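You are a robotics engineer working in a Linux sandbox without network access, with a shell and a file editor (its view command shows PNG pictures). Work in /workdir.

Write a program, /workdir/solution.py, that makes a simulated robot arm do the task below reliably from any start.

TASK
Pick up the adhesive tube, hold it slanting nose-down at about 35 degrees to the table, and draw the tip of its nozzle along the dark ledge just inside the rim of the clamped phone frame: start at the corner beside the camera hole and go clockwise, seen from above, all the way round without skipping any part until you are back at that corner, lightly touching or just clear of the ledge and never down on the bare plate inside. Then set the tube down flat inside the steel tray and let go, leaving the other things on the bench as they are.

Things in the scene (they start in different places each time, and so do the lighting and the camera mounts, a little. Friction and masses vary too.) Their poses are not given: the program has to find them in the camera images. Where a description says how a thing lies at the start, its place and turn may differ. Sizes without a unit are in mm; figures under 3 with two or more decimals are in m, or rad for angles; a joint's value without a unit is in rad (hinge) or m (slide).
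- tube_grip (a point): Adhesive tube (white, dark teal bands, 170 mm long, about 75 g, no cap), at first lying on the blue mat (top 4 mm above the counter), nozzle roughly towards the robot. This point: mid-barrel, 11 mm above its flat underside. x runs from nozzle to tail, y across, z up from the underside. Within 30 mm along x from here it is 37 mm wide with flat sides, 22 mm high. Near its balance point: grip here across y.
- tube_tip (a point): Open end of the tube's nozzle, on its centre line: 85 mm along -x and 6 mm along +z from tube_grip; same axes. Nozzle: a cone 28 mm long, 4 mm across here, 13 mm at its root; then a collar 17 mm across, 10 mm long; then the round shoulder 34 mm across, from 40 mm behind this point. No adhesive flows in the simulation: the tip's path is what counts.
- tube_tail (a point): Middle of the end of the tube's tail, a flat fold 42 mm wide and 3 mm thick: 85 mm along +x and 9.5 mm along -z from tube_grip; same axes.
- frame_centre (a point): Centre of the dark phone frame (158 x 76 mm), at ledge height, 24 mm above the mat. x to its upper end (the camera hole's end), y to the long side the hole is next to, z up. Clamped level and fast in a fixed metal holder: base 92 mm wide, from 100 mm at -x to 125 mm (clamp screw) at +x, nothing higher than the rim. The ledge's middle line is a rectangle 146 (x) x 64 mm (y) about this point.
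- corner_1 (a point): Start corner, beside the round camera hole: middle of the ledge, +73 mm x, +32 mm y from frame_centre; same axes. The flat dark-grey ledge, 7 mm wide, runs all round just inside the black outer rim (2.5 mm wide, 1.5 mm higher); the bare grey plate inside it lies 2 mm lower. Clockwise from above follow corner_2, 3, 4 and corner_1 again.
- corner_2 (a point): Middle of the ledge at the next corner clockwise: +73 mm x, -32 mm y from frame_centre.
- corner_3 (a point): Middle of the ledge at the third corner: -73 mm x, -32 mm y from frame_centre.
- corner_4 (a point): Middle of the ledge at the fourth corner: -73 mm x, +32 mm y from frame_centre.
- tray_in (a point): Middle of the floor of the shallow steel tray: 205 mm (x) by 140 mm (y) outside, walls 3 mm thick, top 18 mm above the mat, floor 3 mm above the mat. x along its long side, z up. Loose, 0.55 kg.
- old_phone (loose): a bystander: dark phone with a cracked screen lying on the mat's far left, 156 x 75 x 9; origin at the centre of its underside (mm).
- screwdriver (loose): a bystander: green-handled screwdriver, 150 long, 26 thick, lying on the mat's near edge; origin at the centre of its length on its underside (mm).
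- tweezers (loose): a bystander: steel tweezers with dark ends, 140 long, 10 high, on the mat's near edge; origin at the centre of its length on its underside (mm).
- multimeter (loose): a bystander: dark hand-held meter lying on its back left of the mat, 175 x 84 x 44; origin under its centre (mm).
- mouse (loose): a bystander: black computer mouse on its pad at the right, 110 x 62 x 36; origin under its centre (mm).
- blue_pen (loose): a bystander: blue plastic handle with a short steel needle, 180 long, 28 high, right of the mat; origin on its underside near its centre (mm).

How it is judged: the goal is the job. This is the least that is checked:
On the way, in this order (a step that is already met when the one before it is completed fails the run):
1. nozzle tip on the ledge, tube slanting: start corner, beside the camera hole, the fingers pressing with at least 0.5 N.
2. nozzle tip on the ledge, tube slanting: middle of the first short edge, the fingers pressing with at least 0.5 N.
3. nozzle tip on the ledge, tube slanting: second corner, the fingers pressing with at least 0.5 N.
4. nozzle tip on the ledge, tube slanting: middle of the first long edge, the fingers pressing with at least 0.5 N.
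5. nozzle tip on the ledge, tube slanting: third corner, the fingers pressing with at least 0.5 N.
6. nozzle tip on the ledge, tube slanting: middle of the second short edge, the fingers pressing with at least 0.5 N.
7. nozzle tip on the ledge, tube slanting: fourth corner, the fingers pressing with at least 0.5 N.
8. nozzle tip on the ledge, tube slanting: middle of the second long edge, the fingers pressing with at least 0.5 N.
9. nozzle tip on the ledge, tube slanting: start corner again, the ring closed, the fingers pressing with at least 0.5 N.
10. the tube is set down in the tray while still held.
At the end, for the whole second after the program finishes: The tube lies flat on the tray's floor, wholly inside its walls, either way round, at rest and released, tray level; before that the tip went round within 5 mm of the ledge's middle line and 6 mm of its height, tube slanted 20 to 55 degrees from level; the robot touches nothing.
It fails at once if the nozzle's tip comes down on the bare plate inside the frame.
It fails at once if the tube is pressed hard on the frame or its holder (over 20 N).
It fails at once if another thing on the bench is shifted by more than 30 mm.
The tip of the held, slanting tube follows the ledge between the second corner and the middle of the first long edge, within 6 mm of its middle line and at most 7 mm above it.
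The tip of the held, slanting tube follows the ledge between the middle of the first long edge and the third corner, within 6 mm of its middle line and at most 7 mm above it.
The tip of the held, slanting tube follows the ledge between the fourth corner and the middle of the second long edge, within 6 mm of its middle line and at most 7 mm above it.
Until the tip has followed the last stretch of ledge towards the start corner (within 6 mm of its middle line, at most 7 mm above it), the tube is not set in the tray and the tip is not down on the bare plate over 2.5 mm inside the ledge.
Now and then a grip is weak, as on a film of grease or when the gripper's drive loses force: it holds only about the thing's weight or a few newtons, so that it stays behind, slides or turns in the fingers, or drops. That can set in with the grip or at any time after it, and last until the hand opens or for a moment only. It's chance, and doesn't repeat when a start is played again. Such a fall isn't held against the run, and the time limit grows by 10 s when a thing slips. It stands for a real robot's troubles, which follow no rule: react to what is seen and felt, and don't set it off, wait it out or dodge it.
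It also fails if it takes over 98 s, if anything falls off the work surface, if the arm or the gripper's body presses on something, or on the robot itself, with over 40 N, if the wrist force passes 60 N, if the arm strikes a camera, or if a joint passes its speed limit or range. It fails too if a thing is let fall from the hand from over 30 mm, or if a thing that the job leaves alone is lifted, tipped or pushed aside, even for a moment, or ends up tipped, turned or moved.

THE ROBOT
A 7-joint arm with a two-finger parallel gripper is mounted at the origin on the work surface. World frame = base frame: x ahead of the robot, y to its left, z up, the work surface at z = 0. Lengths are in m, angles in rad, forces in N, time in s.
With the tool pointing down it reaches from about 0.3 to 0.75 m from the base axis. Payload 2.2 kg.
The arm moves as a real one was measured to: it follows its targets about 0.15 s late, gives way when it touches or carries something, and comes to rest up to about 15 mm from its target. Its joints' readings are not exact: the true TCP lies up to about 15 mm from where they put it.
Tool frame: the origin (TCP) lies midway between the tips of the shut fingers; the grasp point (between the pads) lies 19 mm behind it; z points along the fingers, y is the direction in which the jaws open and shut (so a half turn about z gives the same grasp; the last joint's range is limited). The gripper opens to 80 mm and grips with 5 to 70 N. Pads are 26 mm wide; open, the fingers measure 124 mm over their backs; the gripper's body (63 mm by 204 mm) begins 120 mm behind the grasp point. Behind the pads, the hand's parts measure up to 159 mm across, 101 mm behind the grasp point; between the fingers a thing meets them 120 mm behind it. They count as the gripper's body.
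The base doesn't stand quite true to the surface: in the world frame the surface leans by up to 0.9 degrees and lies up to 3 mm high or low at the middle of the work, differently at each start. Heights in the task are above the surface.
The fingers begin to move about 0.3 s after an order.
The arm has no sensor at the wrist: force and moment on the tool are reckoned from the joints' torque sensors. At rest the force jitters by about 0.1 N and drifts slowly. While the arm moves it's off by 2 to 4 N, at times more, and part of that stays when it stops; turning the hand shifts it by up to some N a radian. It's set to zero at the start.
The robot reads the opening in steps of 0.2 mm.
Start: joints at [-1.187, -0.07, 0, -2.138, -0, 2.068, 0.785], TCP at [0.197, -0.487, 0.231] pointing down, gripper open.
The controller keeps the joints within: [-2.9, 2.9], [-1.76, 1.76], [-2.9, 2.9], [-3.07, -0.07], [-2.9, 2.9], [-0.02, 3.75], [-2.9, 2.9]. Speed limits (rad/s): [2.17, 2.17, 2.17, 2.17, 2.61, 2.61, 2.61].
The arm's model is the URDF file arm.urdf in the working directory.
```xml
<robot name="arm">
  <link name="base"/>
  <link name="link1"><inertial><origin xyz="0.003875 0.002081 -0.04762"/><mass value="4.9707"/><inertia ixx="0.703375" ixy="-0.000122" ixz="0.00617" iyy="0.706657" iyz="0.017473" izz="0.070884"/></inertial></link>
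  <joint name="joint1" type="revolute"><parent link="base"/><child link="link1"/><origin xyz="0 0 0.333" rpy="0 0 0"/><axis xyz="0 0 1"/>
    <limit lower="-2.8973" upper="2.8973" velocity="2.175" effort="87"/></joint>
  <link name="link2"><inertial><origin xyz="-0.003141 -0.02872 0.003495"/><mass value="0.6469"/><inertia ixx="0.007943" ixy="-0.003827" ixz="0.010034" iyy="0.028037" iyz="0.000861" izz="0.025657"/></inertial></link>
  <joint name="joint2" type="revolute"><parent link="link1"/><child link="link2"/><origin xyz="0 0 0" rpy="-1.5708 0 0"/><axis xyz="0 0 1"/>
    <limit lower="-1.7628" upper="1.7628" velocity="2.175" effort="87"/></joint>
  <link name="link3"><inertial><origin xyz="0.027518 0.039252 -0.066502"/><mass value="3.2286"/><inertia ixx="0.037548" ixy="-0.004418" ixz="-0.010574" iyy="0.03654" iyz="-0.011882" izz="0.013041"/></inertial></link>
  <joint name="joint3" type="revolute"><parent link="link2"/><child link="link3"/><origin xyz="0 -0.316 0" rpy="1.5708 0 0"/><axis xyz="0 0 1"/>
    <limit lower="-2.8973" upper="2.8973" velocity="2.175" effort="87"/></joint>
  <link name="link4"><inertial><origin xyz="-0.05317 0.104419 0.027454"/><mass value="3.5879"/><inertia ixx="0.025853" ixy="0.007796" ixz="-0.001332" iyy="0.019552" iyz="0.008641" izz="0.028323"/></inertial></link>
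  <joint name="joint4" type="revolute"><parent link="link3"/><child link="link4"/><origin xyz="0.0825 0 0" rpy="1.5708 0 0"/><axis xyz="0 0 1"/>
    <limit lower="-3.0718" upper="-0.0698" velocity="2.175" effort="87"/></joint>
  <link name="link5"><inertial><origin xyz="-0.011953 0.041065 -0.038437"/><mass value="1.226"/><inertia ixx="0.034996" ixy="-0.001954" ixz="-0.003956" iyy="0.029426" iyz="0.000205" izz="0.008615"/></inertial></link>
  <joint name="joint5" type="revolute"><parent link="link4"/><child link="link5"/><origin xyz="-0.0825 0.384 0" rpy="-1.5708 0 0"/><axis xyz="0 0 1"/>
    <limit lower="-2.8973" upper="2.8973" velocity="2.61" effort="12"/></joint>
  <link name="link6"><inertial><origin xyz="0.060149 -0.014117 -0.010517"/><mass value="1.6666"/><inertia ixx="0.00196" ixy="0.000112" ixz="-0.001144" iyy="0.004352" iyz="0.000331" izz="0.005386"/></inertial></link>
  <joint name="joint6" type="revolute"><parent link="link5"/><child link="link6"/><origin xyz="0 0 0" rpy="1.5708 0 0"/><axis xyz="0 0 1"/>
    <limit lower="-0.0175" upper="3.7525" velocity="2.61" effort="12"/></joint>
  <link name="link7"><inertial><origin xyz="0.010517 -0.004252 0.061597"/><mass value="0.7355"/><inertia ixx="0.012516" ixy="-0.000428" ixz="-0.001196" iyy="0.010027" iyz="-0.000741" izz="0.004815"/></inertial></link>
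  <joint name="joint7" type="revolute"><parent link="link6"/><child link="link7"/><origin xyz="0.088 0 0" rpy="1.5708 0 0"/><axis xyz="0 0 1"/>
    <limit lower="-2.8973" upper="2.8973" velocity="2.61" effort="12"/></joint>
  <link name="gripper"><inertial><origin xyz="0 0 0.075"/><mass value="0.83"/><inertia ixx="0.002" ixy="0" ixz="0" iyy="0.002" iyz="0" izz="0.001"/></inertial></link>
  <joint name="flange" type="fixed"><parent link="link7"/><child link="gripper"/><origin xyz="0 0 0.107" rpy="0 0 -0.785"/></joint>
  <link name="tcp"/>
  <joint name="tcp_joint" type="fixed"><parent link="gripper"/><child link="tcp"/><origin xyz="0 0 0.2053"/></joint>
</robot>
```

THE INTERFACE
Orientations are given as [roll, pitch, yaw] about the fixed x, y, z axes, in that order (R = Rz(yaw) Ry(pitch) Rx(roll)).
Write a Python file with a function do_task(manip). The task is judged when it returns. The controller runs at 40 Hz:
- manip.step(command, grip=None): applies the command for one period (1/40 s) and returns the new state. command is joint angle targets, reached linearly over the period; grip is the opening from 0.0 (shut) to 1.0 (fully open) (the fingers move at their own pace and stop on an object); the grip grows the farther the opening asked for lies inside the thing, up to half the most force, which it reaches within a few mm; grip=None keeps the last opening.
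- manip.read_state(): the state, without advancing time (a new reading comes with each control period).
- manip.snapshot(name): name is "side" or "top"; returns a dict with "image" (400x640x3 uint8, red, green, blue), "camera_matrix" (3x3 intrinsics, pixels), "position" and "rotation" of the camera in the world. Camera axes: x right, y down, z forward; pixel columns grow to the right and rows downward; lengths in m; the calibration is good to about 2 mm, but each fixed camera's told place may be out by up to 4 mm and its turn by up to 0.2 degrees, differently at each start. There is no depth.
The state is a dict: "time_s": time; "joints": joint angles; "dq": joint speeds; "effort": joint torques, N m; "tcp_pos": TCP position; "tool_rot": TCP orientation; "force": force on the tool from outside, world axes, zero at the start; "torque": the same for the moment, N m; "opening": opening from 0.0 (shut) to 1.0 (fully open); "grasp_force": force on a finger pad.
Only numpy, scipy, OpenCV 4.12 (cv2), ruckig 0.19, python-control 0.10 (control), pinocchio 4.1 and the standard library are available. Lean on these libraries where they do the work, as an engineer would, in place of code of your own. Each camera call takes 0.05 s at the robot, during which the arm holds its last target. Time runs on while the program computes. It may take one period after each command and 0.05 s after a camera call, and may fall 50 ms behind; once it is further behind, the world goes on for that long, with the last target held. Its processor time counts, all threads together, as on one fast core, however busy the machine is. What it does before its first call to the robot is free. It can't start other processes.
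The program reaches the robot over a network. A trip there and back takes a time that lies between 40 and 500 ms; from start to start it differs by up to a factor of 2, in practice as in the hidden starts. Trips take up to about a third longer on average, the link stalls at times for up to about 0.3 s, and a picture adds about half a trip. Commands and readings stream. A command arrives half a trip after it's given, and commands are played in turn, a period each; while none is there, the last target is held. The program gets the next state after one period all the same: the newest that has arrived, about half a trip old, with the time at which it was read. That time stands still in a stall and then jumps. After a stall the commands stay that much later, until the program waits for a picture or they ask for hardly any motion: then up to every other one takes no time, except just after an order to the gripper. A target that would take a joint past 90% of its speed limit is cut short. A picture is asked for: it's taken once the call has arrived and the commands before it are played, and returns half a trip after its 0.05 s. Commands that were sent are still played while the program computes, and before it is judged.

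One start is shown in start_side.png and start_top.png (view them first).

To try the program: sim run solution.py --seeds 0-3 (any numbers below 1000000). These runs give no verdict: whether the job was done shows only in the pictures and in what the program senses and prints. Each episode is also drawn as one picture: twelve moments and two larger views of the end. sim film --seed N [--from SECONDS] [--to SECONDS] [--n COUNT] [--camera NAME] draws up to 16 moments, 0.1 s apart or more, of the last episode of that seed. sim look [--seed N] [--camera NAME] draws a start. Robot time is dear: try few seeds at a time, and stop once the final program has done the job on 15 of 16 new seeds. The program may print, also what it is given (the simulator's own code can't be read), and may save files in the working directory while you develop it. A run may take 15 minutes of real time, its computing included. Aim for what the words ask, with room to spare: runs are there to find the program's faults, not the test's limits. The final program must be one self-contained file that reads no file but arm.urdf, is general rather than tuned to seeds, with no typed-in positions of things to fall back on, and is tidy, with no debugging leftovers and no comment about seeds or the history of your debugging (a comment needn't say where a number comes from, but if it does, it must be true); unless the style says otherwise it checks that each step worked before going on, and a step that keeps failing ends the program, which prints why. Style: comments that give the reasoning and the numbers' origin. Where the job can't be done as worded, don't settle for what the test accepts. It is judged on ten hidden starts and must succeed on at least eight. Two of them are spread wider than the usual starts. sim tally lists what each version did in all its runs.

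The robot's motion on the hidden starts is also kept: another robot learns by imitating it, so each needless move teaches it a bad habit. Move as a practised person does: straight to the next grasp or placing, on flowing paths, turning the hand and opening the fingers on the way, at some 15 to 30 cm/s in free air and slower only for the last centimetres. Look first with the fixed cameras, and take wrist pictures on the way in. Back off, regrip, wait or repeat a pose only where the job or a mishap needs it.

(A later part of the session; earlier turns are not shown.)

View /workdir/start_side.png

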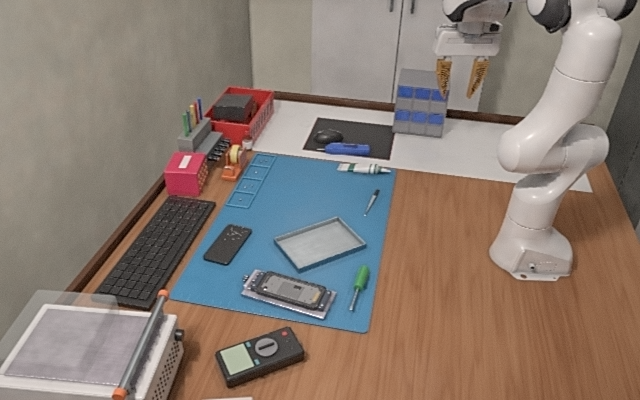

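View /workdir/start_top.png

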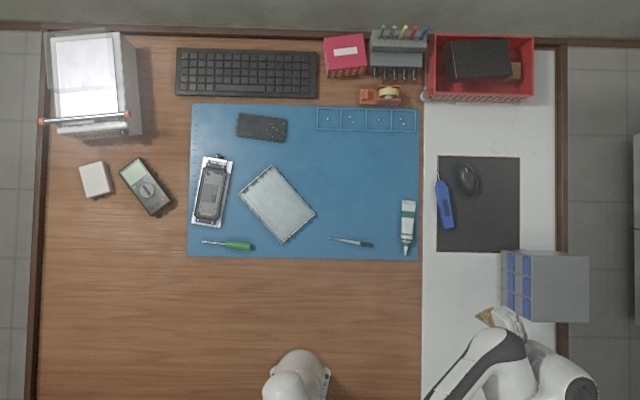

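```bash
cd /workdir; cat > solution.py <<'E'
"""Run an adhesive tube's nozzle round the ledge of a phone frame, then lay it in the tray.

The tip must stay within a few mm of the ledge, while the arm's friction and its joint
readings are each good for errors of up to 15 mm. Three things close that gap:

* Arm: a model of the joint servo, its friction learnt while moving, is fed forward, so
  that the joint readings follow the planned path.
* Vision: painted models of the frame and the tube are fitted to both cameras' pictures.
  The cameras are first registered on the frame, so their errors cancel between the two.
* Hand: a Kalman filter turns each sighting of the held tube into joint offsets and the
  tube's seat in the fingers. A sighting that doesn't fit them reveals a slip.

Lengths are in m and angles in rad, except in the tables of shapes, which are in mm.
Poses are 4x4 matrices; a twist is (translation, rotation) in the moved body's own axes.
"""
from collections import deque

import cv2
import numpy as np
import pinocchio as pin
from scipy.ndimage import convolve1d, uniform_filter1d
from scipy.sparse import coo_matrix

MM = 1e-3
DEG = np.pi / 180
DT = 1 / 40
UP = np.array([0.0, 0.0, 1.0])

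# Sizes from the task's description.
MAT_TOP = 4 * MM
LEDGE_HEIGHT = 24 * MM                      # above the mat
TRAY_FLOOR = 3 * MM                         # above the mat
TRAY_INSIDE = np.array([99.5, 67]) * MM     # half sizes
GRIP_HEIGHT = 11 * MM                       # tube_grip above the tube's underside
TIP = np.array([-85, 0, 6]) * MM            # in the tube's axes, from tube_grip
TUBE_OUTLINE = np.array([(-85, 0, 6), (-45, 17, 6), (-45, -17, 6),
                         (85, 21, -9.5), (85, -21, -9.5)]) * MM
RING = np.array([(73, 32, 0), (73, -32, 0), (-73, -32, 0), (-73, 32, 0), (73, 32, 0)]) * MM
SLANT = 35 * DEG
FULL_OPENING = 80 * MM

# The nozzle's lip (2 mm radius, slanted) touches when the tip is 1.6 mm above the ledge,
# so this leaves about 1 mm of air.
TIP_HEIGHT = 2.7 * MM
# Until the held tube has been seen, its tip's height is unsure by about 20 mm.
HOVER = 30 * MM
# The fingertips stop this far above the tube's underside, so the tube lands first.
FINGER_LIFT = 3 * MM
# Leaves 18 mm beside the 37 mm barrel, and about as much to a neighbour 60 mm from its axis.
PICK_OPENING = 74 * MM
RELEASE_OPENING = 60 * MM
FIRM_GRIP = 20.0                            # N; a sound grip reads about 35

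FAST, NEAR, DRAW, FEEL = 0.28, 0.12, 0.05, 0.035    # m/s
WRIST_SPEED = 1.1                           # rad/s, well inside the limit of 2.61
MAX_PICKS = 4


class GiveUp(Exception):
    """A step can't be made to work."""


class Mishap(Exception):
    """The tube isn't held as it should be, or met something."""


# ------------------------------------------------------------------------------ geometry

def rigid(position=(0, 0, 0), rpy=(0, 0, 0)):
    T = np.eye(4)
    T[:3, :3] = pin.rpy.rpyToMatrix(*map(float, rpy))
    T[:3, 3] = position
    return T


def apply(T, points):
    return np.asarray(points) @ T[:3, :3].T + T[:3, 3]


def nudged(T, twist):
    return T @ pin.exp6(np.asarray(twist, float)).homogeneous


def twist_between(A, B):
    return pin.log6(np.linalg.inv(A) @ B).vector


def heading(T):
    return np.arctan2(T[1, 0], T[0, 0])


def spread(mm, degrees):
    """Covariance of a twist, from the standard deviations along and about x, y and z."""
    return np.diag(np.r_[np.multiply(mm, MM), np.multiply(degrees, DEG)] ** 2)


HAND_DOWN = rigid(rpy=(np.pi, 0, 0))
HALF_TURN = rigid(rpy=(0, 0, np.pi))
# Between flat jaws a tube can only slide along x and z, and turn about y.
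SLIP = spread((15, 0, 6), (0, 25, 0))


# ------------------------------------------------------------------------------ pictures

def blur(image, sigma):
    return cv2.GaussianBlur(image, (0, 0), sigma).reshape(image.shape)


def through_lens(image):
    """The cameras' blur and sharpening, with widths in pixels fitted to their pictures."""
    soft = blur(image, 0.6)
    return 1.45 * soft - 0.45 * blur(soft, 1.4)


def grown(mask, pixels):
    return cv2.dilate(mask.astype(np.uint8), np.ones((2 * pixels + 1,) * 2, np.uint8)) > 0


def tints(rgb):
    """Redness (against blue) and greenness; as ratios they hardly change in a shadow."""
    r, g, b = cv2.split(rgb)
    total = r + g + b + 30
    return (r - b) / total, np.minimum(g - r, g - b) / total


class Photo:
    """A picture with its camera, the bench behind the tube and the pixels worth using."""

    def __init__(self, shot, bench=None):
        self.rgb = shot["image"].astype(np.float32)
        self.grey = cv2.cvtColor(self.rgb, cv2.COLOR_RGB2GRAY)
        self.R = rigid(rpy=shot["rotation"])[:3, :3]
        self.eye = np.array(shot["position"])
        self.focal = shot["camera_matrix"][0, 0]
        self.centre = np.array(shot["camera_matrix"][:2, 2]) if bench is None else bench.centre
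        self.bench = self if bench is None else bench
        self.usable = np.ones(self.grey.shape, bool)

    def project(self, points):
        p = (points - self.eye) @ self.R
        return p[..., :2] / p[..., 2:] * self.focal + self.centre

    def rays(self, pixels):
        """World directions through the pixels, scaled to unit depth."""
        xy = (pixels - self.centre) / self.focal
        return np.concatenate([xy, np.ones_like(xy[..., :1])], -1) @ self.R.T

    def window(self, points, margin):
        uv = self.project(points).reshape(-1, 2)
        size = np.array(self.grey.shape[::-1])
        u0, v0 = np.clip(uv.min(0) - margin, 0, size - 8).astype(int)
        u1, v1 = np.clip(uv.max(0) + margin + 1, (u0 + 8, v0 + 8), size).astype(int)
        return np.s_[v0:v1, u0:u1]

    def silhouette(self, points):
        mask = np.zeros(self.grey.shape, np.uint8)
        outline = np.rint(self.project(points).reshape(-1, 2)).astype(np.int32)
        return cv2.fillConvexPoly(mask, cv2.convexHull(outline), 1) > 0

    def from_above(self, pose, half_size, cell):
        """The picture laid on a grid in the pose's x-y plane, and the grid's points."""
        x, y = np.meshgrid(*(np.arange(-h, h + cell / 2, cell) for h in half_size))
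        points = apply(pose, np.dstack([x, y, 0 * x]))
        uv = self.project(points).astype(np.float32)
        return cv2.remap(self.rgb, uv, None, cv2.INTER_LINEAR), points

    def mask_hand(self, tool, opening):
        """Rule out the gripper. Its pose is only roughly known, so the orange fingers are
        also picked out by their colour."""
        hidden = grown(tints(self.rgb)[0] > 0.1, 1)
        body = [(x, y, z) for x in (-34, 34) for y in (-104, 104) for z in (-130, -300)]
        hidden |= grown(self.silhouette(apply(tool, np.array(body) * MM)), 2)
        pad = opening / 2 / MM
        wedge = [(pad, 0), (pad + 7, 0), (pad, -125), (pad + 40, -125)]
        for side in (-1, 1):
            finger = [(x, side * y, z) for x in (-13, 13) for y, z in wedge]
            hidden |= self.silhouette(apply(tool, np.array(finger) * MM))
        self.usable = ~hidden

    def without(self, points):
        """Paint out a thing and its shadow, leaving the bench behind it."""
        hole = grown(self.silhouette(points), 6).astype(np.uint8)
        self.rgb = cv2.inpaint(self.rgb.astype(np.uint8), hole, 3, cv2.INPAINT_TELEA)
        self.rgb = self.rgb.astype(np.float32)
        self.grey = cv2.cvtColor(self.rgb, cv2.COLOR_RGB2GRAY)


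# ------------------------------------------------------------- finding things on the bench

# Rough looks from above: (x0, x1, y0, y1, colour) patches, painted in turn on the mat's
# blue. The sizes not in the task's description, and the colours, are read off pictures.
MAT_BLUE, WHITE, TEAL, STEEL = (70, 125, 155), (200, 200, 200), (60, 120, 95), (140, 140, 140)
TUBE_LOOK = [(-85, -57, -4, 4, WHITE), (-57, -47, -8, 8, TEAL), (-47, 85, -19, 19, WHITE),
             (-39, -34, -17, 17, TEAL), (-22, -19, -18, 18, TEAL), (31, 51, -20, 20, TEAL)]
FRAME_LOOK = [(-100, 108, -46, 46, STEEL), (-93, 99, -30, 30, (65, 65, 70)),
              (-79, 79, -38, 38, (50, 50, 50)), (-69, 69, -28, 28, (120, 120, 120)),
              (-67, -61, -15, 15, (170, 140, 80)), (-20, -3, -17, -7, (50, 50, 50)),
              (54, 62, 14, 22, (40, 40, 40))]
TRAY_LOOK = [(-102, 102, -70, 70, STEEL)]


def features(rgb, brightness_weight):
    """Colour, which survives changes of light, and the logarithm of brightness."""
    redness, greenness = tints(rgb)
    brightness = np.log(cv2.cvtColor(rgb, cv2.COLOR_RGB2GRAY) + 20)
    return cv2.merge([redness, np.maximum(greenness, 0), brightness_weight * brightness])


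def match_look(top, look, brightness_weight, around, reach, turns, cell):
    """Best correlation of a look with the top picture near a pose: (score, pose)."""
    half = np.abs([patch[:4] for patch in look]).max(0).reshape(2, 2).max(1) + 12
    canvas = np.full((2 * half[1], 2 * half[0], 3), MAT_BLUE, np.float32)
    for x0, x1, y0, y1, colour in look:
        canvas[y0 + half[1]:y1 + half[1], x0 + half[0]:x1 + half[0]] = colour
    w, h = np.rint(2 * half * MM / cell).astype(int)
    template = features(cv2.resize(canvas, (w, h), interpolation=cv2.INTER_AREA),
                        brightness_weight)
    view, points = top.from_above(around, np.add(reach, half.max() * MM), cell)
    view = features(view, brightness_weight)
    best = (-1, None)
    for turn in turns:
        # Turn the view, on a canvas just large enough for the places searched.
        c, s = np.cos(turn), np.sin(turn)
        size = (np.abs([[c, s], [s, c]]) @ reach * 2 / cell + (w, h)).astype(int)
        R = np.array([[c, -s], [s, c]])
        origin = (np.array(view.shape[1::-1]) - 1) / 2 - R @ (size - 1) / 2
        turned = cv2.warpAffine(view, np.c_[R, origin], size,
                                flags=cv2.INTER_LINEAR | cv2.WARP_INVERSE_MAP,
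                                borderMode=cv2.BORDER_REFLECT)
        scores = cv2.matchTemplate(turned, template, cv2.TM_CCOEFF_NORMED)
        v, u = np.indices(scores.shape)
        places = (np.dstack([u + (w - 1) / 2, v + (h - 1) / 2]) @ R.T + origin) * cell
        places -= (np.array(view.shape[1::-1]) - 1) / 2 * cell
        scores[(np.abs(places) > reach).any(-1)] = -1
        i = np.unravel_index(scores.argmax(), scores.shape)
        if scores[i] > best[0]:
            best = scores[i], around @ rigid((*places[i], 0), (0, 0, turn))
    return best


def find_mat(top):
    """The blue mat's pose (level, at its nominal height), half size and colour."""
    redness, _ = tints(blur(top.rgb, 1.5))
    _, labels, stats, _ = cv2.connectedComponentsWithStats((redness < -0.1).astype(np.uint8))
    if len(stats) < 2:
        raise GiveUp("the blue mat isn't in the top picture")
    v, u = np.nonzero(labels == 1 + stats[1:, cv2.CC_STAT_AREA].argmax())
    rays = top.rays(np.c_[u, v])
    points = top.eye + rays * (MAT_TOP - top.eye[2]) / rays[:, 2:]
    low, high = points.min(0), points.max(0)
    return rigid((low + high) / 2), (high - low)[:2] / 2


def find_on_mat(top, mat, name, look, height, brightness_weight):
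    """Search the whole mat coarsely, then the best place finely and both ways round."""
    pose, half_size = mat
    level = pose @ rigid(height * UP)
    turns = np.arange(0, 180 if name == "tray" else 360, 10) * DEG
    _, pose = match_look(top, look, brightness_weight, level, half_size - 20 * MM, turns, 6 * MM)
    turns = np.arange(-7.5, 8, 1.5) * DEG
    score, pose = match_look(top, look, brightness_weight, pose, np.full(2, 14 * MM),
                             np.r_[turns, turns + np.pi], 2 * MM)
    if score < 0.45:
        raise GiveUp(f"no {name} found on the mat (best match {score:.2f})")
    return pose


# --------------------------------------------------------------- fitting painted models

class Shape:
    """Quadrilaterals, each with a row of terms whose weighted sum is its brightness.

    The weights are solved for in every picture, so the light needn't be known. Term 0 is 1
    everywhere, which also gives each pixel's coverage; `ridge` steadies the rarely seen terms.
    """

    def paint(self, photo, pose, window):
        """The terms' images; painted five times finer than the pixels, then averaged."""
        fine = 5
        rows, cols = window
        h, w = rows.stop - rows.start, cols.stop - cols.start
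        corners = photo.project(apply(pose, self.quads)) - (cols.start, rows.start)
        corners = np.rint(((corners + 0.5) * fine - 0.5) * 16).astype(np.int32)
        canvas = np.zeros((h * fine, w * fine), np.uint16)
        for i in self.far_to_near(apply(np.linalg.inv(pose), photo.eye)):
            cv2.fillConvexPoly(canvas, corners[i], int(i) + 1, shift=4)
        v, u = np.nonzero(canvas)
        share = coo_matrix((np.full(len(u), fine ** -2.0),
                            (v // fine * w + u // fine, canvas[v, u] - 1)),
                           (h * w, len(self.quads)))
        return (share @ self.terms).astype(np.float32).reshape(h, w, -1)

    def compare(self, photo, pose):
        """Weighted residuals against a photo, their Jacobian for (twist, image shift), and
        the share of the contrast there that the model leaves unexplained."""
        window = photo.window(apply(pose, self.quads), 6)
        sharp = self.paint(photo, pose, window)
        terms = through_lens(sharp)
        cover, seen, usable = terms[..., 0], photo.grey[window], photo.usable[window]

        # The bench behind, dimmed as the pixels around the shape are by the arm's shadow.
        touched = grown(sharp[..., 0] > 0.05, 1)
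        around = (usable & ~touched).astype(np.float32)
        now, before = (blur(around * g, 1.5) + 0.02 * blur(around * g, 5) + 1e-4
                       for g in (seen, photo.bench.grey[window]))
        behind = photo.bench.grey[window] * now / before

        used = grown(touched, 1) & usable
        if used.sum() < 40:
            return np.zeros((0, 8)), np.zeros(0), 1.0
        A, wanted = terms[used].astype(float), (seen - (1 - cover) * behind)[used]
        trust = np.ones(len(wanted))
        for _ in range(3):      # Cauchy weights, against glints and the edges of shadows
            weights = np.linalg.solve((A.T * trust) @ A + np.diag(self.ridge),
                                      (A.T * trust) @ wanted)
            residual = wanted - A @ weights
            noise = max(1.5 * np.median(np.abs(residual)), 3)
            trust = 1 / (1 + (residual / (2.5 * noise)) ** 2)

        # A pixel changes by its gradient times the image motion of the point it shows.
        painted = (terms @ weights).astype(np.float32)
        slope = np.array([[1, -8, 0, 8, -1]], np.float32) / 12
        gradient = np.stack([(cv2.filter2D(painted, -1, k) - behind * cv2.filter2D(cover, -1, k))
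                             [used] for k in (slope, slope.T)], 1)
        pixels = np.argwhere(used)[:, ::-1] + (window[1].start, window[0].start)
        eye = apply(np.linalg.inv(pose), photo.eye)
        rays = photo.rays(pixels) @ pose[:3, :3]
        depth = -(eye @ self.facing(eye)) / (rays @ self.facing(eye))
        along_view = -(gradient * (pixels - photo.centre)).sum(1) / photo.focal
        push = np.c_[gradient, along_view] @ photo.R.T @ pose[:3, :3]
        push *= (photo.focal / depth)[:, None]
        jacobian = -np.c_[push, np.cross(eye + rays * depth[:, None], push), gradient]

        # Blur makes neighbouring pixels err together, so each counts for a quarter.
        scale = np.sqrt(trust) / (2 * noise)
        contrast = np.abs(seen[used] - np.median(seen[used])).mean()
        return jacobian * scale[:, None], residual * scale, np.abs(residual).mean() / contrast

    def fit(self, photos, start, expected, covariance, shift_pixels=1e-3):
        """Gauss-Newton fit of the pose, and of the photos' image centres if they may shift.
        Returns the pose, its covariance and the worst photo's unexplained share."""
        x = np.r_[twist_between(expected, start), np.zeros(2 * len(photos))]
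        prior = np.eye(len(x)) / shift_pixels ** 2
        prior[:6, :6] = np.linalg.inv(covariance)
        for _ in range(12):
            normal, pull, misfit = prior.copy(), -prior @ x, 0
            for k, photo in enumerate(photos):
                J, r, unexplained = self.compare(photo, nudged(expected, x[:6]))
                columns = np.r_[:6, 6 + 2 * k, 7 + 2 * k]
                normal[np.ix_(columns, columns)] += J.T @ J
                pull[columns] += J.T @ r
                misfit = max(misfit, unexplained)
            step = 0.9 * np.linalg.solve(normal, pull)
            x += step
            for photo, shift in zip(photos, step[6:].reshape(-1, 2)):
                photo.centre = photo.centre + shift
            if step @ normal @ step < 0.3:
                break
        return nudged(expected, x[:6]), np.linalg.inv(normal)[:6, :6], misfit


class FrameShape(Shape):
    """The frame's face: the plate within the ledge, and its marks as measured in pictures.
    In the pictures they all appear level with the ledge."""

    def __init__(self):
        patches = [(-85, 85, -45, 45, 0), (-76.5, 76.5, -35.5, 35.5, 1),    # rim, ledge
                   (-69.5, 69.5, -28.4, 28.4, 2), (-27.4, 27.9, -18.8, 25.4, 3),
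                   (-20.5, -3.4, -17.1, -6.8, 4), (-66.7, -61.2, -14.7, 14.7, 5),
                   (54.6, 61.8, 14.2, 21.3, 6), (63.3, 67.6, -22, 3.7, 7)]
        patches += [(sx * 61.8, sx * 71, sy * 20.5, sy * 30, 1)
                    for sx in (-1, 1) for sy in (-1, 1)]
        self.quads = np.array([[(x0, y0, 0), (x1, y0, 0), (x1, y1, 0), (x0, y1, 0)]
                               for x0, x1, y0, y1, _ in patches]) * MM
        self.terms = np.eye(8)[[patch[4] for patch in patches]]
        self.terms[:, 0] = 1
        self.ridge = np.full(8, 1e-3)

    def far_to_near(self, eye):
        return range(len(self.quads))

    def facing(self, eye):
        return UP


class TubeShape(Shape):
    """The tube as a loft of rounded sections, with sizes fitted to pictures of it."""

    # x, half width, half height, centre's z, squareness (1: ellipse), zone behind it
    SECTIONS = [(-85, 0, 0, 6, 1, 0), (-85, 2, 2, 6, 1, 0), (-57, 6.2, 6.2, 6, 1, 1),
                (-46.6, 6.2, 6.2, 6, 1, 2), (-46.6, 8.8, 8.8, 6, 1, 2),
                (-38.8, 16.1, 16.1, 5.7, 0.97, 3), (-34.2, 16.3, 15.5, 5, 0.91, 4),
                (-22.3, 16.8, 14.1, 3.2, 0.75, 3), (-19.1, 16.9, 13.7, 2.7, 0.71, 5),
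                (5, 17.7, 10.6, -0.4, 0.6, 6), (31.4, 19.2, 7.6, -3.4, 0.6, 7),
                (51, 20.4, 4.8, -6.2, 0.6, 8), (72, 21.8, 1.5, -9.5, 0.6, 9),
                (85, 21, 1.5, -9.5, 0.6, 9)]
    TEAL_ZONES = (1, 3, 7)

    def __init__(self):
        sides = 16
        angle = (np.arange(sides) + 0.5) * 2 * np.pi / sides
        circle = np.c_[np.cos(angle), np.sin(angle)] / np.cos(np.pi / sides)
        rings = np.array([np.c_[np.full(sides, x),
                                np.sign(circle) * np.abs(circle) ** e * (w, h) + (0, z)]
                          for x, w, h, z, e, _ in self.SECTIONS]) * MM
        turned = np.roll(rings, -1, 1)
        self.quads = np.stack([rings[:-1], turned[:-1], turned[1:], rings[1:]], 2).reshape(-1, 4, 3)
        normals = np.cross(self.quads[:, 2] - self.quads[:, 0], self.quads[:, 3] - self.quads[:, 1])
        self.normals = normals / np.linalg.norm(normals, axis=1, keepdims=True)
        # Brightness: teal, white, an offset per zone for shadows, and shading by the normal.
        zone = np.repeat([section[5] for section in self.SECTIONS[:-1]], sides)
        white = ~np.isin(zone, self.TEAL_ZONES)
        self.terms = np.c_[np.ones(len(zone)), white, np.eye(10)[zone],
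                           self.normals * np.where(white, 1, 0.45)[:, None]]
        self.ridge = np.r_[1e-3, 1e-3, np.full(10, 0.1), np.full(3, 0.3)]

    def far_to_near(self, eye):
        sight = eye - self.quads.mean(1)
        front = np.flatnonzero((sight * self.normals).sum(1) > 0)
        return front[np.argsort(-np.abs(sight[front, 0]), kind="stable")]

    def facing(self, eye):
        return eye * (0, 1, 1)

    def probes(self, xs, across):
        """Points in the tube's mid-plane, at shares `across` of its half width."""
        x, w, _, z = np.array(self.SECTIONS).T[:4]
        return np.array([(a, share * np.interp(a, x, w), np.interp(a, x, z))
                         for a in xs for share in across]) * MM


FRAME, TUBE = FrameShape(), TubeShape()
WHITE_PROBES = TUBE.probes((-80, -72, -64, -28, -12, 0, 12, 24, 58, 68, 80), (-0.7, 0, 0.7))
TEAL_PROBES = TUBE.probes((35, 41, 47), (-0.7, 0, 0.7))
CLEAR_PROBES = np.r_[TUBE.probes((-75, -65), (-2.8, 2.8)), TUBE.probes((-93, 93), (0,)),
                     TUBE.probes((15, 25, 60, 75), (-1.45, 1.45))]
MAX_MISFIT = 0.5


def register_on_frame(top, side, frame):
    """Fit the frame in both photos while shifting their image centres to agree on it."""
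    # The told cameras can disagree by some 5 pixels, too much for the fit: correlate first.
    window = side.window(apply(frame, RING), 1)
    greys = np.array([50, 20, 80, 65, 0, 100, -10, 20], np.float32)
    template = through_lens(FRAME.paint(side, frame, window)) @ greys
    area = side.grey[side.window(apply(frame, RING), 8)]
    mask = side.silhouette(apply(frame, RING * 1.05))[window].astype(np.uint8)
    scores = cv2.matchTemplate(area, template, cv2.TM_CCOEFF_NORMED, mask=mask)
    offset = np.array(cv2.minMaxLoc(scores)[3]) - 7
    # Either camera is as likely to be at fault, so they share the error along the image rows.
    moved = side.R[:, 0] * offset[0] / 2 * np.linalg.norm(frame[:3, 3] - side.eye) / side.focal
    shared = rigid(moved * (1, 1, 0)) @ frame
    for photo, seen_off in ((top, 0), (side, offset)):
        photo.centre = (photo.centre + seen_off
                        + photo.project(frame[:3, 3]) - photo.project(shared[:3, 3]))
        photo.usable = photo.silhouette(apply(shared, RING * 1.02))
    frame, _, misfit = FRAME.fit((top, side), shared, shared, spread((9, 9, 3), (0.45, 0.45, 3)),
                                 shift_pixels=1.5)
    for photo in (top, side):
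        photo.usable[:] = True
    if misfit > MAX_MISFIT:
        raise GiveUp(f"the frame doesn't look as it should (misfit {misfit:.2f})")
    return frame


def tube_evidence(photo):
    """Per pixel, how much it looks newly white and newly teal, from 0 to 1."""
    (redness, greenness), (redness0, greenness0) = tints(photo.rgb), tints(photo.bench.rgb)
    recoloured = np.clip(np.hypot(redness - redness0, greenness - greenness0) / 0.06 - 0.4, 0, 1)
    brighter = np.clip((photo.grey / (photo.bench.grey + 5) - 1.05) / 0.2, 0, 1)
    lit = np.clip(photo.grey / np.median(photo.grey[::8, ::8]) * 3 - 1.5, 0, 1)
    teal = np.clip(greenness / 0.03, 0, 1) * recoloured
    white = np.maximum(recoloured, brighter) * lit * np.clip(2 - np.abs(redness) / 0.07, 0, 1)
    return white * (1 - teal) * photo.usable, teal * photo.usable


def score_tube(photos, evidence, rotations, positions):
    """For many poses at once: white and teal where the tube has them, and no white beside it."""
    total = 0
    for photo, (white, teal) in zip(photos, evidence):
        for probes, image in ((WHITE_PROBES, white - teal), (TEAL_PROBES, 0.7 * teal),
                              (CLEAR_PROBES, -0.4 * white)):
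            uv = photo.project(probes @ rotations.transpose(0, 2, 1) + positions[:, None])
            total += cv2.remap(image, uv.astype(np.float32), None, cv2.INTER_LINEAR).mean(1)
    return total / len(photos)


def search_tube(photos, evidence, expected, covariance):
    """Cross-entropy search for the tube near a pose: (score, pose)."""
    random = np.random.default_rng(0)
    mean, spread_now, prior = np.zeros(6), 1.5 * covariance, np.linalg.inv(covariance)
    for _ in range(5):
        x = random.multivariate_normal(mean, spread_now, 900)
        rotations = expected[:3, :3] @ Rotation.from_rotvec(x[:, 3:]).as_matrix()
        score = score_tube(photos, evidence, rotations, apply(expected, x[:, :3]))
        best = np.argsort(0.004 * ((x @ prior) * x).sum(1) - score)[:30]
        mean, spread_now = x[best].mean(0), 1.3 * np.cov(x[best].T) + 0.005 * covariance
    turn = np.eye(4)
    turn[:3, :3] = pin.exp3(mean[3:])
    return score[best].mean(), expected @ rigid(mean[:3]) @ turn


def locate_tube(photos, guesses, covariance):
    """The tube's pose and its covariance near the best of some guesses; None if it isn't there."""
    evidence = [tube_evidence(photo) for photo in photos]
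    (score, start), guess = max(((search_tube(photos, evidence, guess, covariance), guess)
                                 for guess in guesses), key=lambda found: found[0][0])
    if score < 0.3:
        return None
    pose, covariance, misfit = TUBE.fit(photos, start, guess, covariance)
    return (pose, covariance) if misfit < MAX_MISFIT else None


def fallen_tube_guesses(photos, mat):
    """The likeliest few poses of a tube lying anywhere on the mat or just beside it."""
    evidence = [tube_evidence(photos[0])]
    pose, half_size = mat
    x, y = np.meshgrid(*(np.arange(-h, h, 8 * MM) for h in half_size + 0.08))
    bands = apply(pose, np.c_[x.ravel(), y.ravel(), np.full(x.size, 20 * MM)])
    uv = photos[0].project(bands)[:, None].astype(np.float32)
    teal = cv2.remap(blur(evidence[0][1], 1.5), uv, None, cv2.INTER_LINEAR).ravel()
    # The wide teal band is the tube's plainest mark: try every heading about it.
    to_grip = rigid(-TEAL_PROBES.mean(0))
    poses = np.array([rigid(band, (0, 0, turn)) @ to_grip for band in bands[np.argsort(-teal)[:40]]
                      for turn in np.arange(0, 360, 10) * DEG])
    score = score_tube(photos[:1], evidence, poses[:, :3, :3], poses[:, :3, 3])
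    return poses[np.argsort(-score)[:3]]


# ------------------------------------------------------------------------------- the arm

MODEL = pin.buildModelFromUrdf("arm.urdf")
DATA = MODEL.createData()
TCP, FLANGE = MODEL.getFrameId("tcp"), MODEL.getFrameId("gripper")
PLACING = [0, 1, 3]     # these joints alone place a point, whatever the wrist does
WRIST = [4, 5, 6]
SQUARE = 0.785          # last joint's angle that puts the tool's x axis in the arm's plane
JOINT_MARGIN = 0.08


def tool_pose(q):
    pin.framesForwardKinematics(MODEL, DATA, q)
    return DATA.oMf[TCP].homogeneous


def jacobian(q, frame=TCP, axes=pin.LOCAL_WORLD_ALIGNED):
    return pin.computeFrameJacobian(MODEL, DATA, q, frame, axes)


def servo(q):
    """Stiffness and damping matrices of the joint servo: springs at the joints plus one at
    the flange. This form and these gains explain logged moves to about 0.1 N m."""
    J = jacobian(q, FLANGE)
    stiffness = np.diag([40, 30, 50, 25, 35, 25, 10]) + J.T * np.repeat([750, 15], 3) @ J
    damping = np.diag([4, 6, 5, 5, 3, 2, 1]) + J.T * np.repeat([37, 2], 3) @ J
    return stiffness, damping


class Drag:
    """Kalman filter for the torque a sliding joint needs besides damping and inertia.

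    State: a bias per joint, Coulomb friction per joint, unmodelled weight at the TCP, and
    the delay of commands (usual, and extra after a stall), as an unknown delay would pass
    for friction. The first guesses are means over logged moves.
    """
    FRICTION, WEIGHT, DELAY, EXTRA = slice(7, 14), 14, 15, 16

    def __init__(self):
        friction = np.array([0.8, 1.6, 0.75, 0.7, 0.85, 0.85, 0.4])
        self.x = np.r_[np.zeros(7), friction, 1.3, 0.2, 0]
        self.P = np.diag(np.r_[0.15 * friction, 0.2 * friction, 0.5, 0.06, 0] ** 2)
        self.drift = np.diag(np.r_[0.004 * friction, 0.003 * friction, 0.003, 0.001, 0] ** 2)

    def terms(self, q, sense):
        return np.c_[np.eye(7), np.diag(sense), jacobian(q)[2]]

    def torque(self, q, sense):
        return self.terms(q, sense) @ self.x[:self.DELAY]

    def delay(self):
        return self.x[self.DELAY] + self.x[self.EXTRA]

    def add_weight(self, newtons):
        self.x[self.WEIGHT] += newtons

    def set_extra_delay(self, seconds):
        self.x[self.EXTRA] = seconds
        self.P[self.EXTRA] = self.P[:, self.EXTRA] = 0
        self.P[self.EXTRA, self.EXTRA] = (0.5 * seconds) ** 2

    def learn(self, q, speed, target, target_speed, inertial):
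        self.P += self.drift
        self.P[self.EXTRA, self.EXTRA] += (0.03 * self.x[self.EXTRA]) ** 2
        sliding = np.abs(speed) > 0.015     # the speed readings jitter by 0.002 rad/s
        stiffness, damping = servo(q)
        terms = self.terms(q, np.sign(speed))
        per_second = stiffness @ target_speed
        error = (stiffness @ (target - q) - damping @ speed - inertial
                 - terms @ self.x[:self.DELAY])[sliding]
        H = np.c_[terms, per_second, per_second][sliding]
        # Timing jitters by about a period, so fast moves say less.
        noise = (0.15 + 0.025 * np.abs(per_second))[sliding] ** 2
        noise *= 1 + error ** 2 / (4 * (noise + np.einsum("ij,jk,ik->i", H, self.P, H)))
        gain = self.P @ H.T @ np.linalg.inv(H @ self.P @ H.T + np.diag(noise))
        self.x += gain @ error
        self.P -= gain @ H @ self.P


class Arm:
    """Streams joint paths, leading each target by what the servo needs to stay on the path."""

    def __init__(self, manip):
        self.manip = manip
        self.state = manip.read_state()
        self.command = self.joints
        self.drag = Drag()
        self.sense = np.zeros(7)            # the way each joint last slid
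        self.sent = deque(maxlen=60)        # rows of (time, command, inertial torque)
        self.clock = self.state["time_s"]
        self.quiet_until = 0.0

    @property
    def joints(self):
        return np.array(self.state["joints"])

    @property
    def opening(self):
        return self.state["opening"] * FULL_OPENING

    def step(self, command, opening=None, inertial=np.zeros(7)):
        before = self.state["time_s"]
        self.clock = max(self.clock + DT, before)
        self.command = command
        self.sent.append(np.r_[self.clock, command, inertial])
        self.state = self.manip.step(command, None if opening is None else opening / FULL_OPENING)
        return self.state["time_s"] - before

    def learn_drag(self, time_step):
        now = self.state["time_s"]
        if time_step > 4 * DT and self.clock > now - 3 * DT:    # the link has stalled
            self.drag.set_extra_delay(self.drag.x[Drag.EXTRA] + time_step - 2 * DT)
            self.quiet_until = now + 0.3
        if time_step > 0 and now > self.quiet_until:
            sent = np.array(self.sent)
            times = now - self.drag.delay() + np.array([-DT, 0, DT])
            early, played, late = np.array([np.interp(times, sent[:, 0], column)
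                                            for column in sent[:, 1:].T]).T
            self.drag.learn(self.joints, np.array(self.state["dq"]), played[:7],
                            (late - early)[:7] / (2 * DT), played[7:])

    def follow(self, path, opening=None, stop=None):
        """Play a path of joint angles, one row per period. `stop(i)` may cut it short;
        returns whether it did."""
        speed = np.gradient(path, DT, axis=0)
        acceleration = np.gradient(speed, DT, axis=0)
        # Friction is fed forward the way each joint moves, and kept up at the end so that
        # the joint finishes. Joints that stay put get none, and so stay stuck.
        sense = np.zeros_like(path)
        for j in np.flatnonzero(np.ptp(path, axis=0) > 3e-4):
            moving = np.flatnonzero(np.abs(speed[:, j]) > 0.01 * np.abs(speed[:, j]).max())
            sense[:, j] = np.interp(np.arange(len(path)), moving, np.sign(speed[moving, j]))
        sense = uniform_filter1d(sense, 5, axis=0)
        for i, q in enumerate(path):
            stiffness, damping = servo(q)
            inertial = (pin.rnea(MODEL, DATA, q, speed[i], acceleration[i])
                        - pin.rnea(MODEL, DATA, q, np.zeros(7), np.zeros(7)))
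            torque = damping @ speed[i] + inertial + self.drag.torque(q, sense[i])
            command = q + np.linalg.solve(stiffness, torque)
            if i == 0:
                jump = self.command - command       # faded out, not made at once
            time_step = self.step(command + jump * max(0, 1 - (i + 1) / 5), opening, inertial)
            if stop is not None and stop(i):
                return True
            self.learn_drag(time_step)
        return False

    def wait(self, done, seconds, opening=None):
        """Hold still until `done()`; returns whether that came in time."""
        for _ in range(round(seconds / DT)):
            if done():
                return True
            self.step(self.command, opening)
        return done()

    def snapshots(self, names):
        shots = [self.manip.snapshot(name) for name in names]
        self.state = self.manip.read_state()
        self.drag.set_extra_delay(0)        # waiting for a picture empties the queue
        return shots


class Hand:
    """Where the hand and the tube in it really are, as the registered cameras see them.

    Kalman filter with the state: 7 joint offsets, the shift from the robot's base to the
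    cameras' world, and a twist of the tube's seat (its pose in the tool's axes).
    """
    SEAT = slice(10, 16)

    def __init__(self):
        self.offsets, self.shift, self.seat = np.zeros(7), np.zeros(3), HAND_DOWN
        self.P = np.diag(np.r_[0.008, 0.008, 0.008, 0.008, 0.015, 0.015, 0.04,
                               np.full(3, 4 * MM), np.zeros(6)] ** 2)
        self.last_seen = None

    def tool(self, q):
        T = tool_pose(q + self.offsets)
        T[:3, 3] += self.shift
        return T

    def tube(self, q):
        return self.tool(q) @ self.seat

    def sensitivity(self, q):
        """The tube's twist per unit of the state."""
        by_joint = pin.SE3(self.seat).actionInverse @ jacobian(q + self.offsets, axes=pin.LOCAL)
        by_shift = np.r_[self.tube(q)[:3, :3].T, np.zeros((3, 3))]
        return np.c_[by_joint, by_shift, np.eye(6)]

    def doubt(self, q):
        """Covariance of the tube's pose."""
        H = self.sensitivity(q)
        return H @ self.P @ H.T

    def correct(self, H, error, noise):
        gain = self.P @ H.T @ np.linalg.inv(H @ self.P @ H.T + noise)
        x = gain @ error
        self.P -= gain @ H @ self.P
        self.offsets, self.shift = self.offsets + x[:7], self.shift + x[7:10]
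        self.seat = nudged(self.seat, x[self.SEAT])

    def arrive(self, q):
        """Allow for what offsets can't explain: 1% of the way since the last sighting."""
        here = self.tool(q)[:3, 3]
        if self.last_seen is not None:
            self.P[7:10, 7:10] += np.eye(3) * (0.008 * np.linalg.norm(here - self.last_seen)) ** 2
        self.last_seen = here

    def felt(self, q, height, doubt):
        """The fingertips have touched something of this height."""
        self.arrive(q)
        H = np.r_[jacobian(q + self.offsets)[2], UP, np.zeros(6)][None]
        self.correct(H, [height - self.tool(q)[2, 3]], doubt ** 2)

    def gripped(self, q, lying, doubt):
        """Closing jaws centre the tube and square it up, but don't move it along x or z."""
        seat = np.linalg.inv(self.tool(q)) @ lying
        pitch = np.arcsin(seat[2, 0])
        way = np.eye(4) if seat[0, 0] > 0 else HALF_TURN
        self.seat = rigid(seat[:3, 3] * (1, 0, 1)) @ way @ HAND_DOWN @ rigid(rpy=(0, pitch, 0))
        self.P[self.SEAT] = self.P[:, self.SEAT] = 0
        self.P[self.SEAT, self.SEAT] = spread((30, 1, 30), (1, 10, 1))
        self.saw(q, lying, doubt + spread((2, 100, 1), (50, 1, 50)))

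    def loosen(self, covariance):
        self.P[self.SEAT, self.SEAT] += covariance

    def saw(self, q, pose, doubt):
        self.correct(self.sensitivity(q), twist_between(self.tube(q), pose), doubt)

    def place_point(self, q, point, goal):
        """Joints near q, with q's wrist, that bring a point of the tool to a goal."""
        q = q.copy()
        for _ in range(30):
            T = self.tool(q)
            lever = T[:3, :3] @ point
            error = goal - T[:3, 3] - lever
            if np.abs(error).max() < 1e-6:
                return q
            J = jacobian(q + self.offsets)[:, PLACING]
            q[PLACING] += np.clip(np.linalg.solve(J[:3] - pin.skew(lever) @ J[3:], error), -.3, .3)
        raise GiveUp(f"the point {goal.round(3)} is out of reach")

    def place_tool(self, q, goals):
        """Joints for whichever of these tool poses turns the last joint least from q.
        The third joint is left alone, which keeps the elbow upright."""
        options = []
        free = PLACING + WRIST
        for goal in goals:
            # Start from an upright tool at mid reach, facing the goal.
            azimuth = np.arctan2(goal[1, 3], goal[0, 3])
            spin = (SQUARE + azimuth - heading(goal) + np.pi) % (2 * np.pi) - np.pi
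            p = np.array([azimuth, 0.3, q[2], -2.1, 0, 2.4, spin])
            for _ in range(30):
                error = twist_between(self.tool(p), goal)
                J = jacobian(p + self.offsets, axes=pin.LOCAL)[:, free]
                p[free] += np.clip(np.linalg.solve(J, error), -0.3, 0.3)
            if np.abs(error).max() < 1e-4 and within_limits(p):
                options.append(p)
        if not options:
            raise GiveUp(f"no arm pose reaches {goals[0][:3, 3].round(3)}")
        return min(options, key=lambda p: abs(p[6] - q[6]))

    def path(self, q, point, legs, rounding=0.5):
        """Joint path that takes a point of the tool along legs of (goal, wrist angles, speed).

        The straight legs are smoothed over `rounding` seconds, which rounds their corners
        and eases the start and the end. Also returns the row at which the last leg begins.
        """
        knots, times = [np.r_[apply(self.tool(q), point), q[WRIST]]], [0.0]
        for goal, wrist, speed in legs:
            knots.append(np.r_[goal, wrist])
            change = knots[-1] - knots[-2]
            times.append(times[-1] + max(np.linalg.norm(change[:3]) / speed,
                                         np.abs(change[3:]).max() / WRIST_SPEED, DT))
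        ticks = np.arange(-rounding / 2, times[-1] + rounding / 2 + DT, DT)
        rows = np.array([np.interp(ticks, times, column) for column in np.transpose(knots)]).T
        window = np.hanning(2 * round(rounding / 2 / DT) + 1)
        path = []
        for row in convolve1d(rows, window / window.sum(), axis=0, mode="nearest"):
            q = q.copy()
            q[WRIST] = row[3:]
            q = self.place_point(q, point, row[:3])
            path.append(q)
        return np.array(path), np.searchsorted(ticks, times[-2])


def within_limits(q):
    return (np.all(q > MODEL.lowerPositionLimit + JOINT_MARGIN)
            and np.all(q < MODEL.upperPositionLimit - JOINT_MARGIN))


# ------------------------------------------------------------------------------- the job

class Job:
    def __init__(self, manip):
        self.arm, self.hand = Arm(manip), Hand()
        self.edges_done = 0

    # -- looking

    def survey(self):
        """Find everything while the arm is still out of the way."""
        shots = self.arm.snapshots(("top", "side"))
        top, side = (Photo(shot) for shot in shots)
        self.bench = {"top": top, "side": side}
        self.mat = find_mat(top)
        frame = find_on_mat(top, self.mat, "frame", FRAME_LOOK, LEDGE_HEIGHT, 0.25)
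        self.frame = register_on_frame(top, side, frame)
        # Heights are reckoned from the frame's, which the cameras now agree on.
        self.mat[0][2, 3] = self.frame[2, 3] - LEDGE_HEIGHT
        self.tray = find_on_mat(top, self.mat, "tray", TRAY_LOOK, 10 * MM, 0.02)
        self.tray[2, 3] = self.mat[0][2, 3] + TRAY_FLOOR
        guess = find_on_mat(top, self.mat, "tube", TUBE_LOOK, 17 * MM, 0.25) @ rigid(-6 * MM * UP)
        for photo in (top, side):
            photo.without(apply(guess, TUBE.quads))
        found = locate_tube([Photo(shots[0], top), Photo(shots[1], side)], [guess],
                            spread((3, 3, 5), (0.7, 0.7, 2)))
        if found is None:
            raise GiveUp("what the top camera took for the tube doesn't fit its shape")
        self.lying = found
        self.first_place = found[0]

    def photograph(self, names):
        photos = [Photo(shot, self.bench[name])
                  for name, shot in zip(names, self.arm.snapshots(names))]
        for photo in photos:
            photo.mask_hand(self.hand.tool(self.arm.joints), self.arm.opening)
        return photos

    def sight_held_tube(self):
        """Correct the hand's estimate from pictures. Returns whether the tube has slipped."""
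        # An upright hand hides the tube from the top camera; one leaning back shows its tail.
        leaning = self.hand.tool(self.arm.joints)[2, 2] > -np.cos(18 * DEG)
        photos = self.photograph(("top", "side") if leaning else ("side",))
        q = self.arm.joints
        self.hand.arrive(q)
        expected, doubt = self.hand.tube(q), self.hand.doubt(q)
        found = locate_tube(photos, [expected], 2 * doubt + SLIP + spread((2, 2, 2), (.5, 1, 1)))
        if found is None:
            raise Mishap("the tube isn't to be seen in the fingers")
        pose, noise = found
        noise = noise + spread((0.3, 0.3, 0.3), (1, 0.2, 0.2))     # the model's own error
        self.hand.loosen(spread((0.3, 0, 0.3), (0, 0.3, 0)))       # creep in the soft pads
        error = twist_between(expected, pose)[[0, 2, 4]]
        allowed = (self.hand.doubt(q) + noise)[np.ix_([0, 2, 4], [0, 2, 4])]
        slipped = error @ np.linalg.solve(allowed, error) > 5 ** 2
        if slipped:
            self.hand.loosen(SLIP)
        self.hand.saw(q, pose, noise)
        return slipped

    def find_fallen_tube(self):
        """Draw the hand back over the bare bench, out of both cameras' way, and search."""
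        q = self.arm.joints
        here = self.hand.tool(q)[:3, 3]
        back = rigid((0.32 * np.cos(q[0]), 0.32 * np.sin(q[0]), 0.2), (0, 0, q[0])) @ HAND_DOWN
        wrist = self.hand.place_tool(q, [back, back @ HALF_TURN])[WRIST]
        self.move([(here + 50 * MM * UP, q[WRIST], NEAR), (back[:3, 3], wrist, FAST)],
                  opening=PICK_OPENING)
        for _ in range(2):
            photos = [Photo(shot, self.bench[name]) for name, shot
                      in zip(self.bench, self.arm.snapshots(self.bench))]
            self.lying = locate_tube(photos, fallen_tube_guesses(photos, self.mat),
                                     spread((6, 6, 12), (10, 10, 7)))
            if self.lying is not None:
                return
        raise GiveUp("the tube fell and can't be found")

    # -- moving

    def check_grip(self, _=None):
        if self.arm.state["grasp_force"] < FIRM_GRIP or self.arm.opening < 30 * MM:
            raise Mishap("the grip gave way")

    def move(self, legs, point=np.zeros(3), opening=None, stop=None, rounding=0.5):
        path, _ = self.hand.path(self.arm.joints, point, legs, rounding)
        return self.arm.follow(path, opening, stop)

    def move_to_touch(self, legs, point=np.zeros(3), opening=None, holding=False):
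        """Go along the legs, the last slowly downwards, until something is felt below.
        Returns whether it was."""
        path, last_leg = self.hand.path(self.arm.joints, point, legs)
        # The force reading wanders by several N, so look for a rise over its recent level.
        recent = deque(maxlen=24)

        def touched(i):
            if holding and i < last_leg:
                self.check_grip()
            recent.append(self.arm.state["force"][2])
            if i < last_leg:
                return False
            # Open fingers feel the mat on their pads, without noise.
            return (not holding and self.arm.state["grasp_force"] > 1
                    or min(list(recent)[-2:]) - np.median(recent) > 4)

        return self.arm.follow(path, opening, touched)

    # -- the steps

    def pick(self):
        """Come down astride the tube until the fingertips feel the mat, then grip."""
        lying, doubt = self.lying
        q = self.arm.joints
        underside = lying[:3, 3] - GRIP_HEIGHT * UP
        grasp = rigid(underside, (0, 0, heading(lying))) @ HAND_DOWN

        def leg(height, speed):
            goal = rigid(height * UP) @ grasp
            return goal[:3, 3], self.hand.place_tool(q, [goal, goal @ HALF_TURN])[WRIST], speed

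        # Unseen, the fingertips' height is unsure by 15 mm for the arm and 5 for the cameras.
        legs = [leg(100 * MM, FAST), leg(20 * MM, NEAR), leg(-25 * MM, FEEL)]
        if np.linalg.norm((self.hand.tool(q)[:3, 3] - underside)[:2]) < 30 * MM:
            legs = legs[1:]
        if not self.move_to_touch(legs, opening=PICK_OPENING):
            raise GiveUp("the fingers found no mat beside the tube")
        q = self.arm.joints
        if abs(lying[2, 0]) < np.sin(3 * DEG):      # a level tube lies on what they touched
            self.hand.felt(q, underside[2], 2 * MM)
        # The fingers take 0.3 s to start, time enough to lift them off the mat.
        self.move([(self.hand.tool(q)[:3, 3] + FINGER_LIFT * UP, q[WRIST], FEEL)],
                  opening=0.0, rounding=0.25)
        self.arm.wait(lambda: self.arm.state["grasp_force"] > FIRM_GRIP
                      and self.arm.opening < 42 * MM, 1.5)
        self.hand.gripped(self.arm.joints, lying, doubt)
        self.arm.drag.add_weight(0.075 * 9.81)
        self.check_grip()

    def drawing_wrist(self):
        """Wrist angles that slant the tube, nose towards the robot, over the frame's middle.

        They are kept all the way round: a wrist that doesn't move adds no friction error,
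        and the slant changes by only a few degrees. The side camera then sees the nozzle
        and the top camera the tail.
        """
        q = self.arm.joints
        q[4], q[6] = 0, SQUARE if self.hand.seat[0, 0] > 0 else SQUARE - np.pi
        tip, corners = apply(self.hand.seat, TIP), apply(self.frame, RING)
        # Close to the base the elbow runs out of bend; less slant then eases it.
        for slant in SLANT - np.arange(0, 11, 2) * DEG:
            for _ in range(5):
                q = self.hand.place_point(q, tip, self.frame[:3, 3])
                q[5] += slant - np.arcsin(self.hand.tube(q)[2, 0])
            if all(within_limits(self.hand.place_point(q, tip, corner + HOVER * UP))
                   for corner in corners):
                return q[WRIST]
        raise GiveUp("the frame is out of reach of a slanting tube")

    def tip_on_frame(self):
        """The tip in the frame's axes."""
        return apply(np.linalg.inv(self.frame) @ self.hand.tube(self.arm.joints), TIP)

    def draw_ring(self):
        """Draw the edges not yet done, checking each by a look at its far corner."""
        corners = apply(self.frame, RING + TIP_HEIGHT * UP)
        wrist = self.drawing_wrist()
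        q, tip = self.arm.joints, apply(self.hand.seat, TIP)
        here, above = apply(self.hand.tool(q), tip), corners[self.edges_done] + HOVER * UP
        # Rise clear of the tray and the holder before crossing the mat.
        clear = np.r_[here[:2], max(here[2], above[2] + 15 * MM)]
        self.move([(clear, q[WRIST], NEAR), (above + 15 * MM * UP, wrist, FAST),
                   (above, wrist, NEAR)], tip, stop=self.check_grip)
        if self.sight_held_tube():
            raise Mishap("the tube slipped on the way to the frame")
        self.move([(corners[self.edges_done], self.arm.joints[WRIST], DRAW)],
                  apply(self.hand.seat, TIP), stop=self.check_grip, rounding=0.4)
        while self.edges_done < 4:
            self.draw_edge(*corners[self.edges_done:self.edges_done + 2])
            self.edges_done += 1

    def draw_edge(self, start, end):
        wrist = self.arm.joints[WRIST]
        recent = deque(maxlen=24)

        def watch(_):
            self.check_grip()
            recent.append(np.array(self.arm.state["force"]))
            if np.linalg.norm(np.mean(list(recent)[-3:], 0) - np.median(recent, 0)) > 9:
                raise Mishap("the nozzle ran into something")

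        # What the last look corrected is made up within the first few mm.
        onto_line = start + (end - start) * 6 * MM / np.linalg.norm(end - start)
        path, _ = self.hand.path(self.arm.joints, apply(self.hand.seat, TIP),
                                 [(onto_line, wrist, DRAW), (end, wrist, DRAW)])
        self.arm.follow(path, stop=watch)
        if self.sight_held_tube():
            raise Mishap("the tube slipped while drawing")
        miss = self.tip_on_frame() - RING[self.edges_done + 1]
        print(f"edge {self.edges_done + 1}: tip {np.hypot(*miss[:2]) / MM:.1f} mm from the corner, "
              f"{miss[2] / MM:.1f} mm above the ledge")
        if np.hypot(*miss[:2]) > 4.5 * MM or miss[2] > 5.5 * MM:
            raise Mishap("the tip strayed from the ledge")

    def levelling_leg(self, place, height, speed):
        """A leg that holds the tube level, either way round, this far above a lying pose."""
        goals = [rigid(height * UP) @ place @ way @ np.linalg.inv(self.hand.seat)
                 for way in (np.eye(4), HALF_TURN)]
        q = self.hand.place_tool(self.arm.joints, goals)
        return place[:3, 3] + height * UP, q[WRIST], speed

    def set_down(self, place, watch_grip=True):
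        """Carry the tube over a lying pose, look at it, lower it until it lands and let go."""
        q = self.arm.joints
        here = self.hand.tube(q)[:3, 3]
        # 45 mm clears the tray's wall and the holder, even with the tube somewhat tilted.
        self.move([(here + 30 * MM * UP, q[WRIST], NEAR),
                   self.levelling_leg(place, 75 * MM, FAST),
                   self.levelling_leg(place, 45 * MM, NEAR)], self.hand.seat[:3, 3],
                  stop=self.check_grip if watch_grip else None)
        if self.sight_held_tube():
            print("the tube has moved in the fingers; levelling it anew")
        legs = [self.levelling_leg(place, 15 * MM, NEAR), self.levelling_leg(place, -20 * MM, FEEL)]
        if not self.move_to_touch(legs, self.hand.seat[:3, 3], holding=True):
            raise Mishap("the tube met nothing to lie on")
        self.let_go()

    def let_go(self):
        """Ease off the contact while the fingers open, then rise clear."""
        q = self.arm.joints
        landed, here = self.hand.tube(q), self.hand.tool(q)[:3, 3]
        self.move([(here, q[WRIST], FEEL)], opening=RELEASE_OPENING, rounding=0.25)
        if not self.arm.wait(lambda: self.arm.opening > 46 * MM, 2.0):
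            raise GiveUp("the fingers don't open")
        self.arm.drag.add_weight(-0.075 * 9.81)
        self.move([(here + 25 * MM * UP, q[WRIST], NEAR), (here + 90 * MM * UP, q[WRIST], FAST)])
        self.lying = locate_tube(self.photograph(("side",)), [landed],
                                 spread((6, 6, 1.5), (1, 1, 4)))

    def tube_is_in_tray(self):
        pose = np.linalg.inv(self.tray) @ self.lying[0]
        room = (TRAY_INSIDE - np.abs(apply(pose, TUBE_OUTLINE)[:, :2])).min()
        print(f"the tube lies {room / MM:.0f} mm from the tray's nearest wall")
        return room > -2 * MM and abs(pose[2, 0]) < np.sin(4 * DEG)

    def run(self):
        self.survey()
        for _ in range(MAX_PICKS):
            try:
                self.pick()
                if self.edges_done < 4:
                    self.draw_ring()
                self.set_down(self.tray @ rigid(GRIP_HEIGHT * UP))
                if self.lying is None:
                    self.find_fallen_tube()
                if self.tube_is_in_tray():
                    return
            except Mishap as mishap:
                print(f"{self.arm.state['time_s']:.1f} s: {mishap}")
                raise GiveUp("no recovery")
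        raise GiveUp(f"the job isn't done after {MAX_PICKS} grips")


def do_task(manip):
    try:
        Job(manip).run()
        print("done")
    except GiveUp as reason:
        print(f"stopped: {reason}")
E
sed -i 's/^from scipy.sparse import coo_matrix/from scipy.sparse import coo_matrix\nfrom scipy.spatial.transform import Rotation/' solution.py
cat > dev/t_survey.py <<'E'
import os,sys,time
os.chdir('/workdir');sys.path[:0]=['.','dev']
import solution as S, numpy as np, cv2
from common import load,pickle
cv2.setNumThreads(1)
np.set_printoptions(precision=1,suppress=True,linewidth=200)
class Fake:
    def __init__(s,d):s.d=d
    def read_state(s):return s.d['state']
    def snapshot(s,n):return s.d[n]
out=[]
def spy(obj,name,f):
    o=getattr(obj,name)
    def w(*a,**k):
        t=time.process_time();r=o(*a,**k);out.append(f(r)+'(%d)'%((time.process_time()-t)*1e3));return r
    setattr(obj,name,w)
spy(S,'match_look',lambda r:'%.2f'%r[0]);spy(S.Shape,'fit',lambda r:'fit%.2f'%r[2]);spy(S,'search_tube',lambda r:'s%.2f'%r[0])
def ps(T):return np.r_[T[:3,3]*1e3,np.degrees(S.pin.rpy.matrixToRpy(T[:3,:3].copy()))]
if __name__=='__main__':
  for s in eval(sys.argv[1]):
    d=load(s);j=S.Job(Fake(d));out.clear();t=time.process_time()
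    try:j.survey()
    except S.GiveUp as e:print(s,e,out);continue
    print(s,'%.2fs'%(time.process_time()-t),*out,ps(j.frame),ps(j.lying[0]),ps(j.tray)[[0,1,5]],np.concatenate([j.bench[n].centre-d[n]['camera_matrix'][:2,2] for n in j.bench]))
E
export OMP_NUM_THREADS=1 OPENBLAS_NUM_THREADS=1; python3 dev/t_survey.py "range(24)"
```

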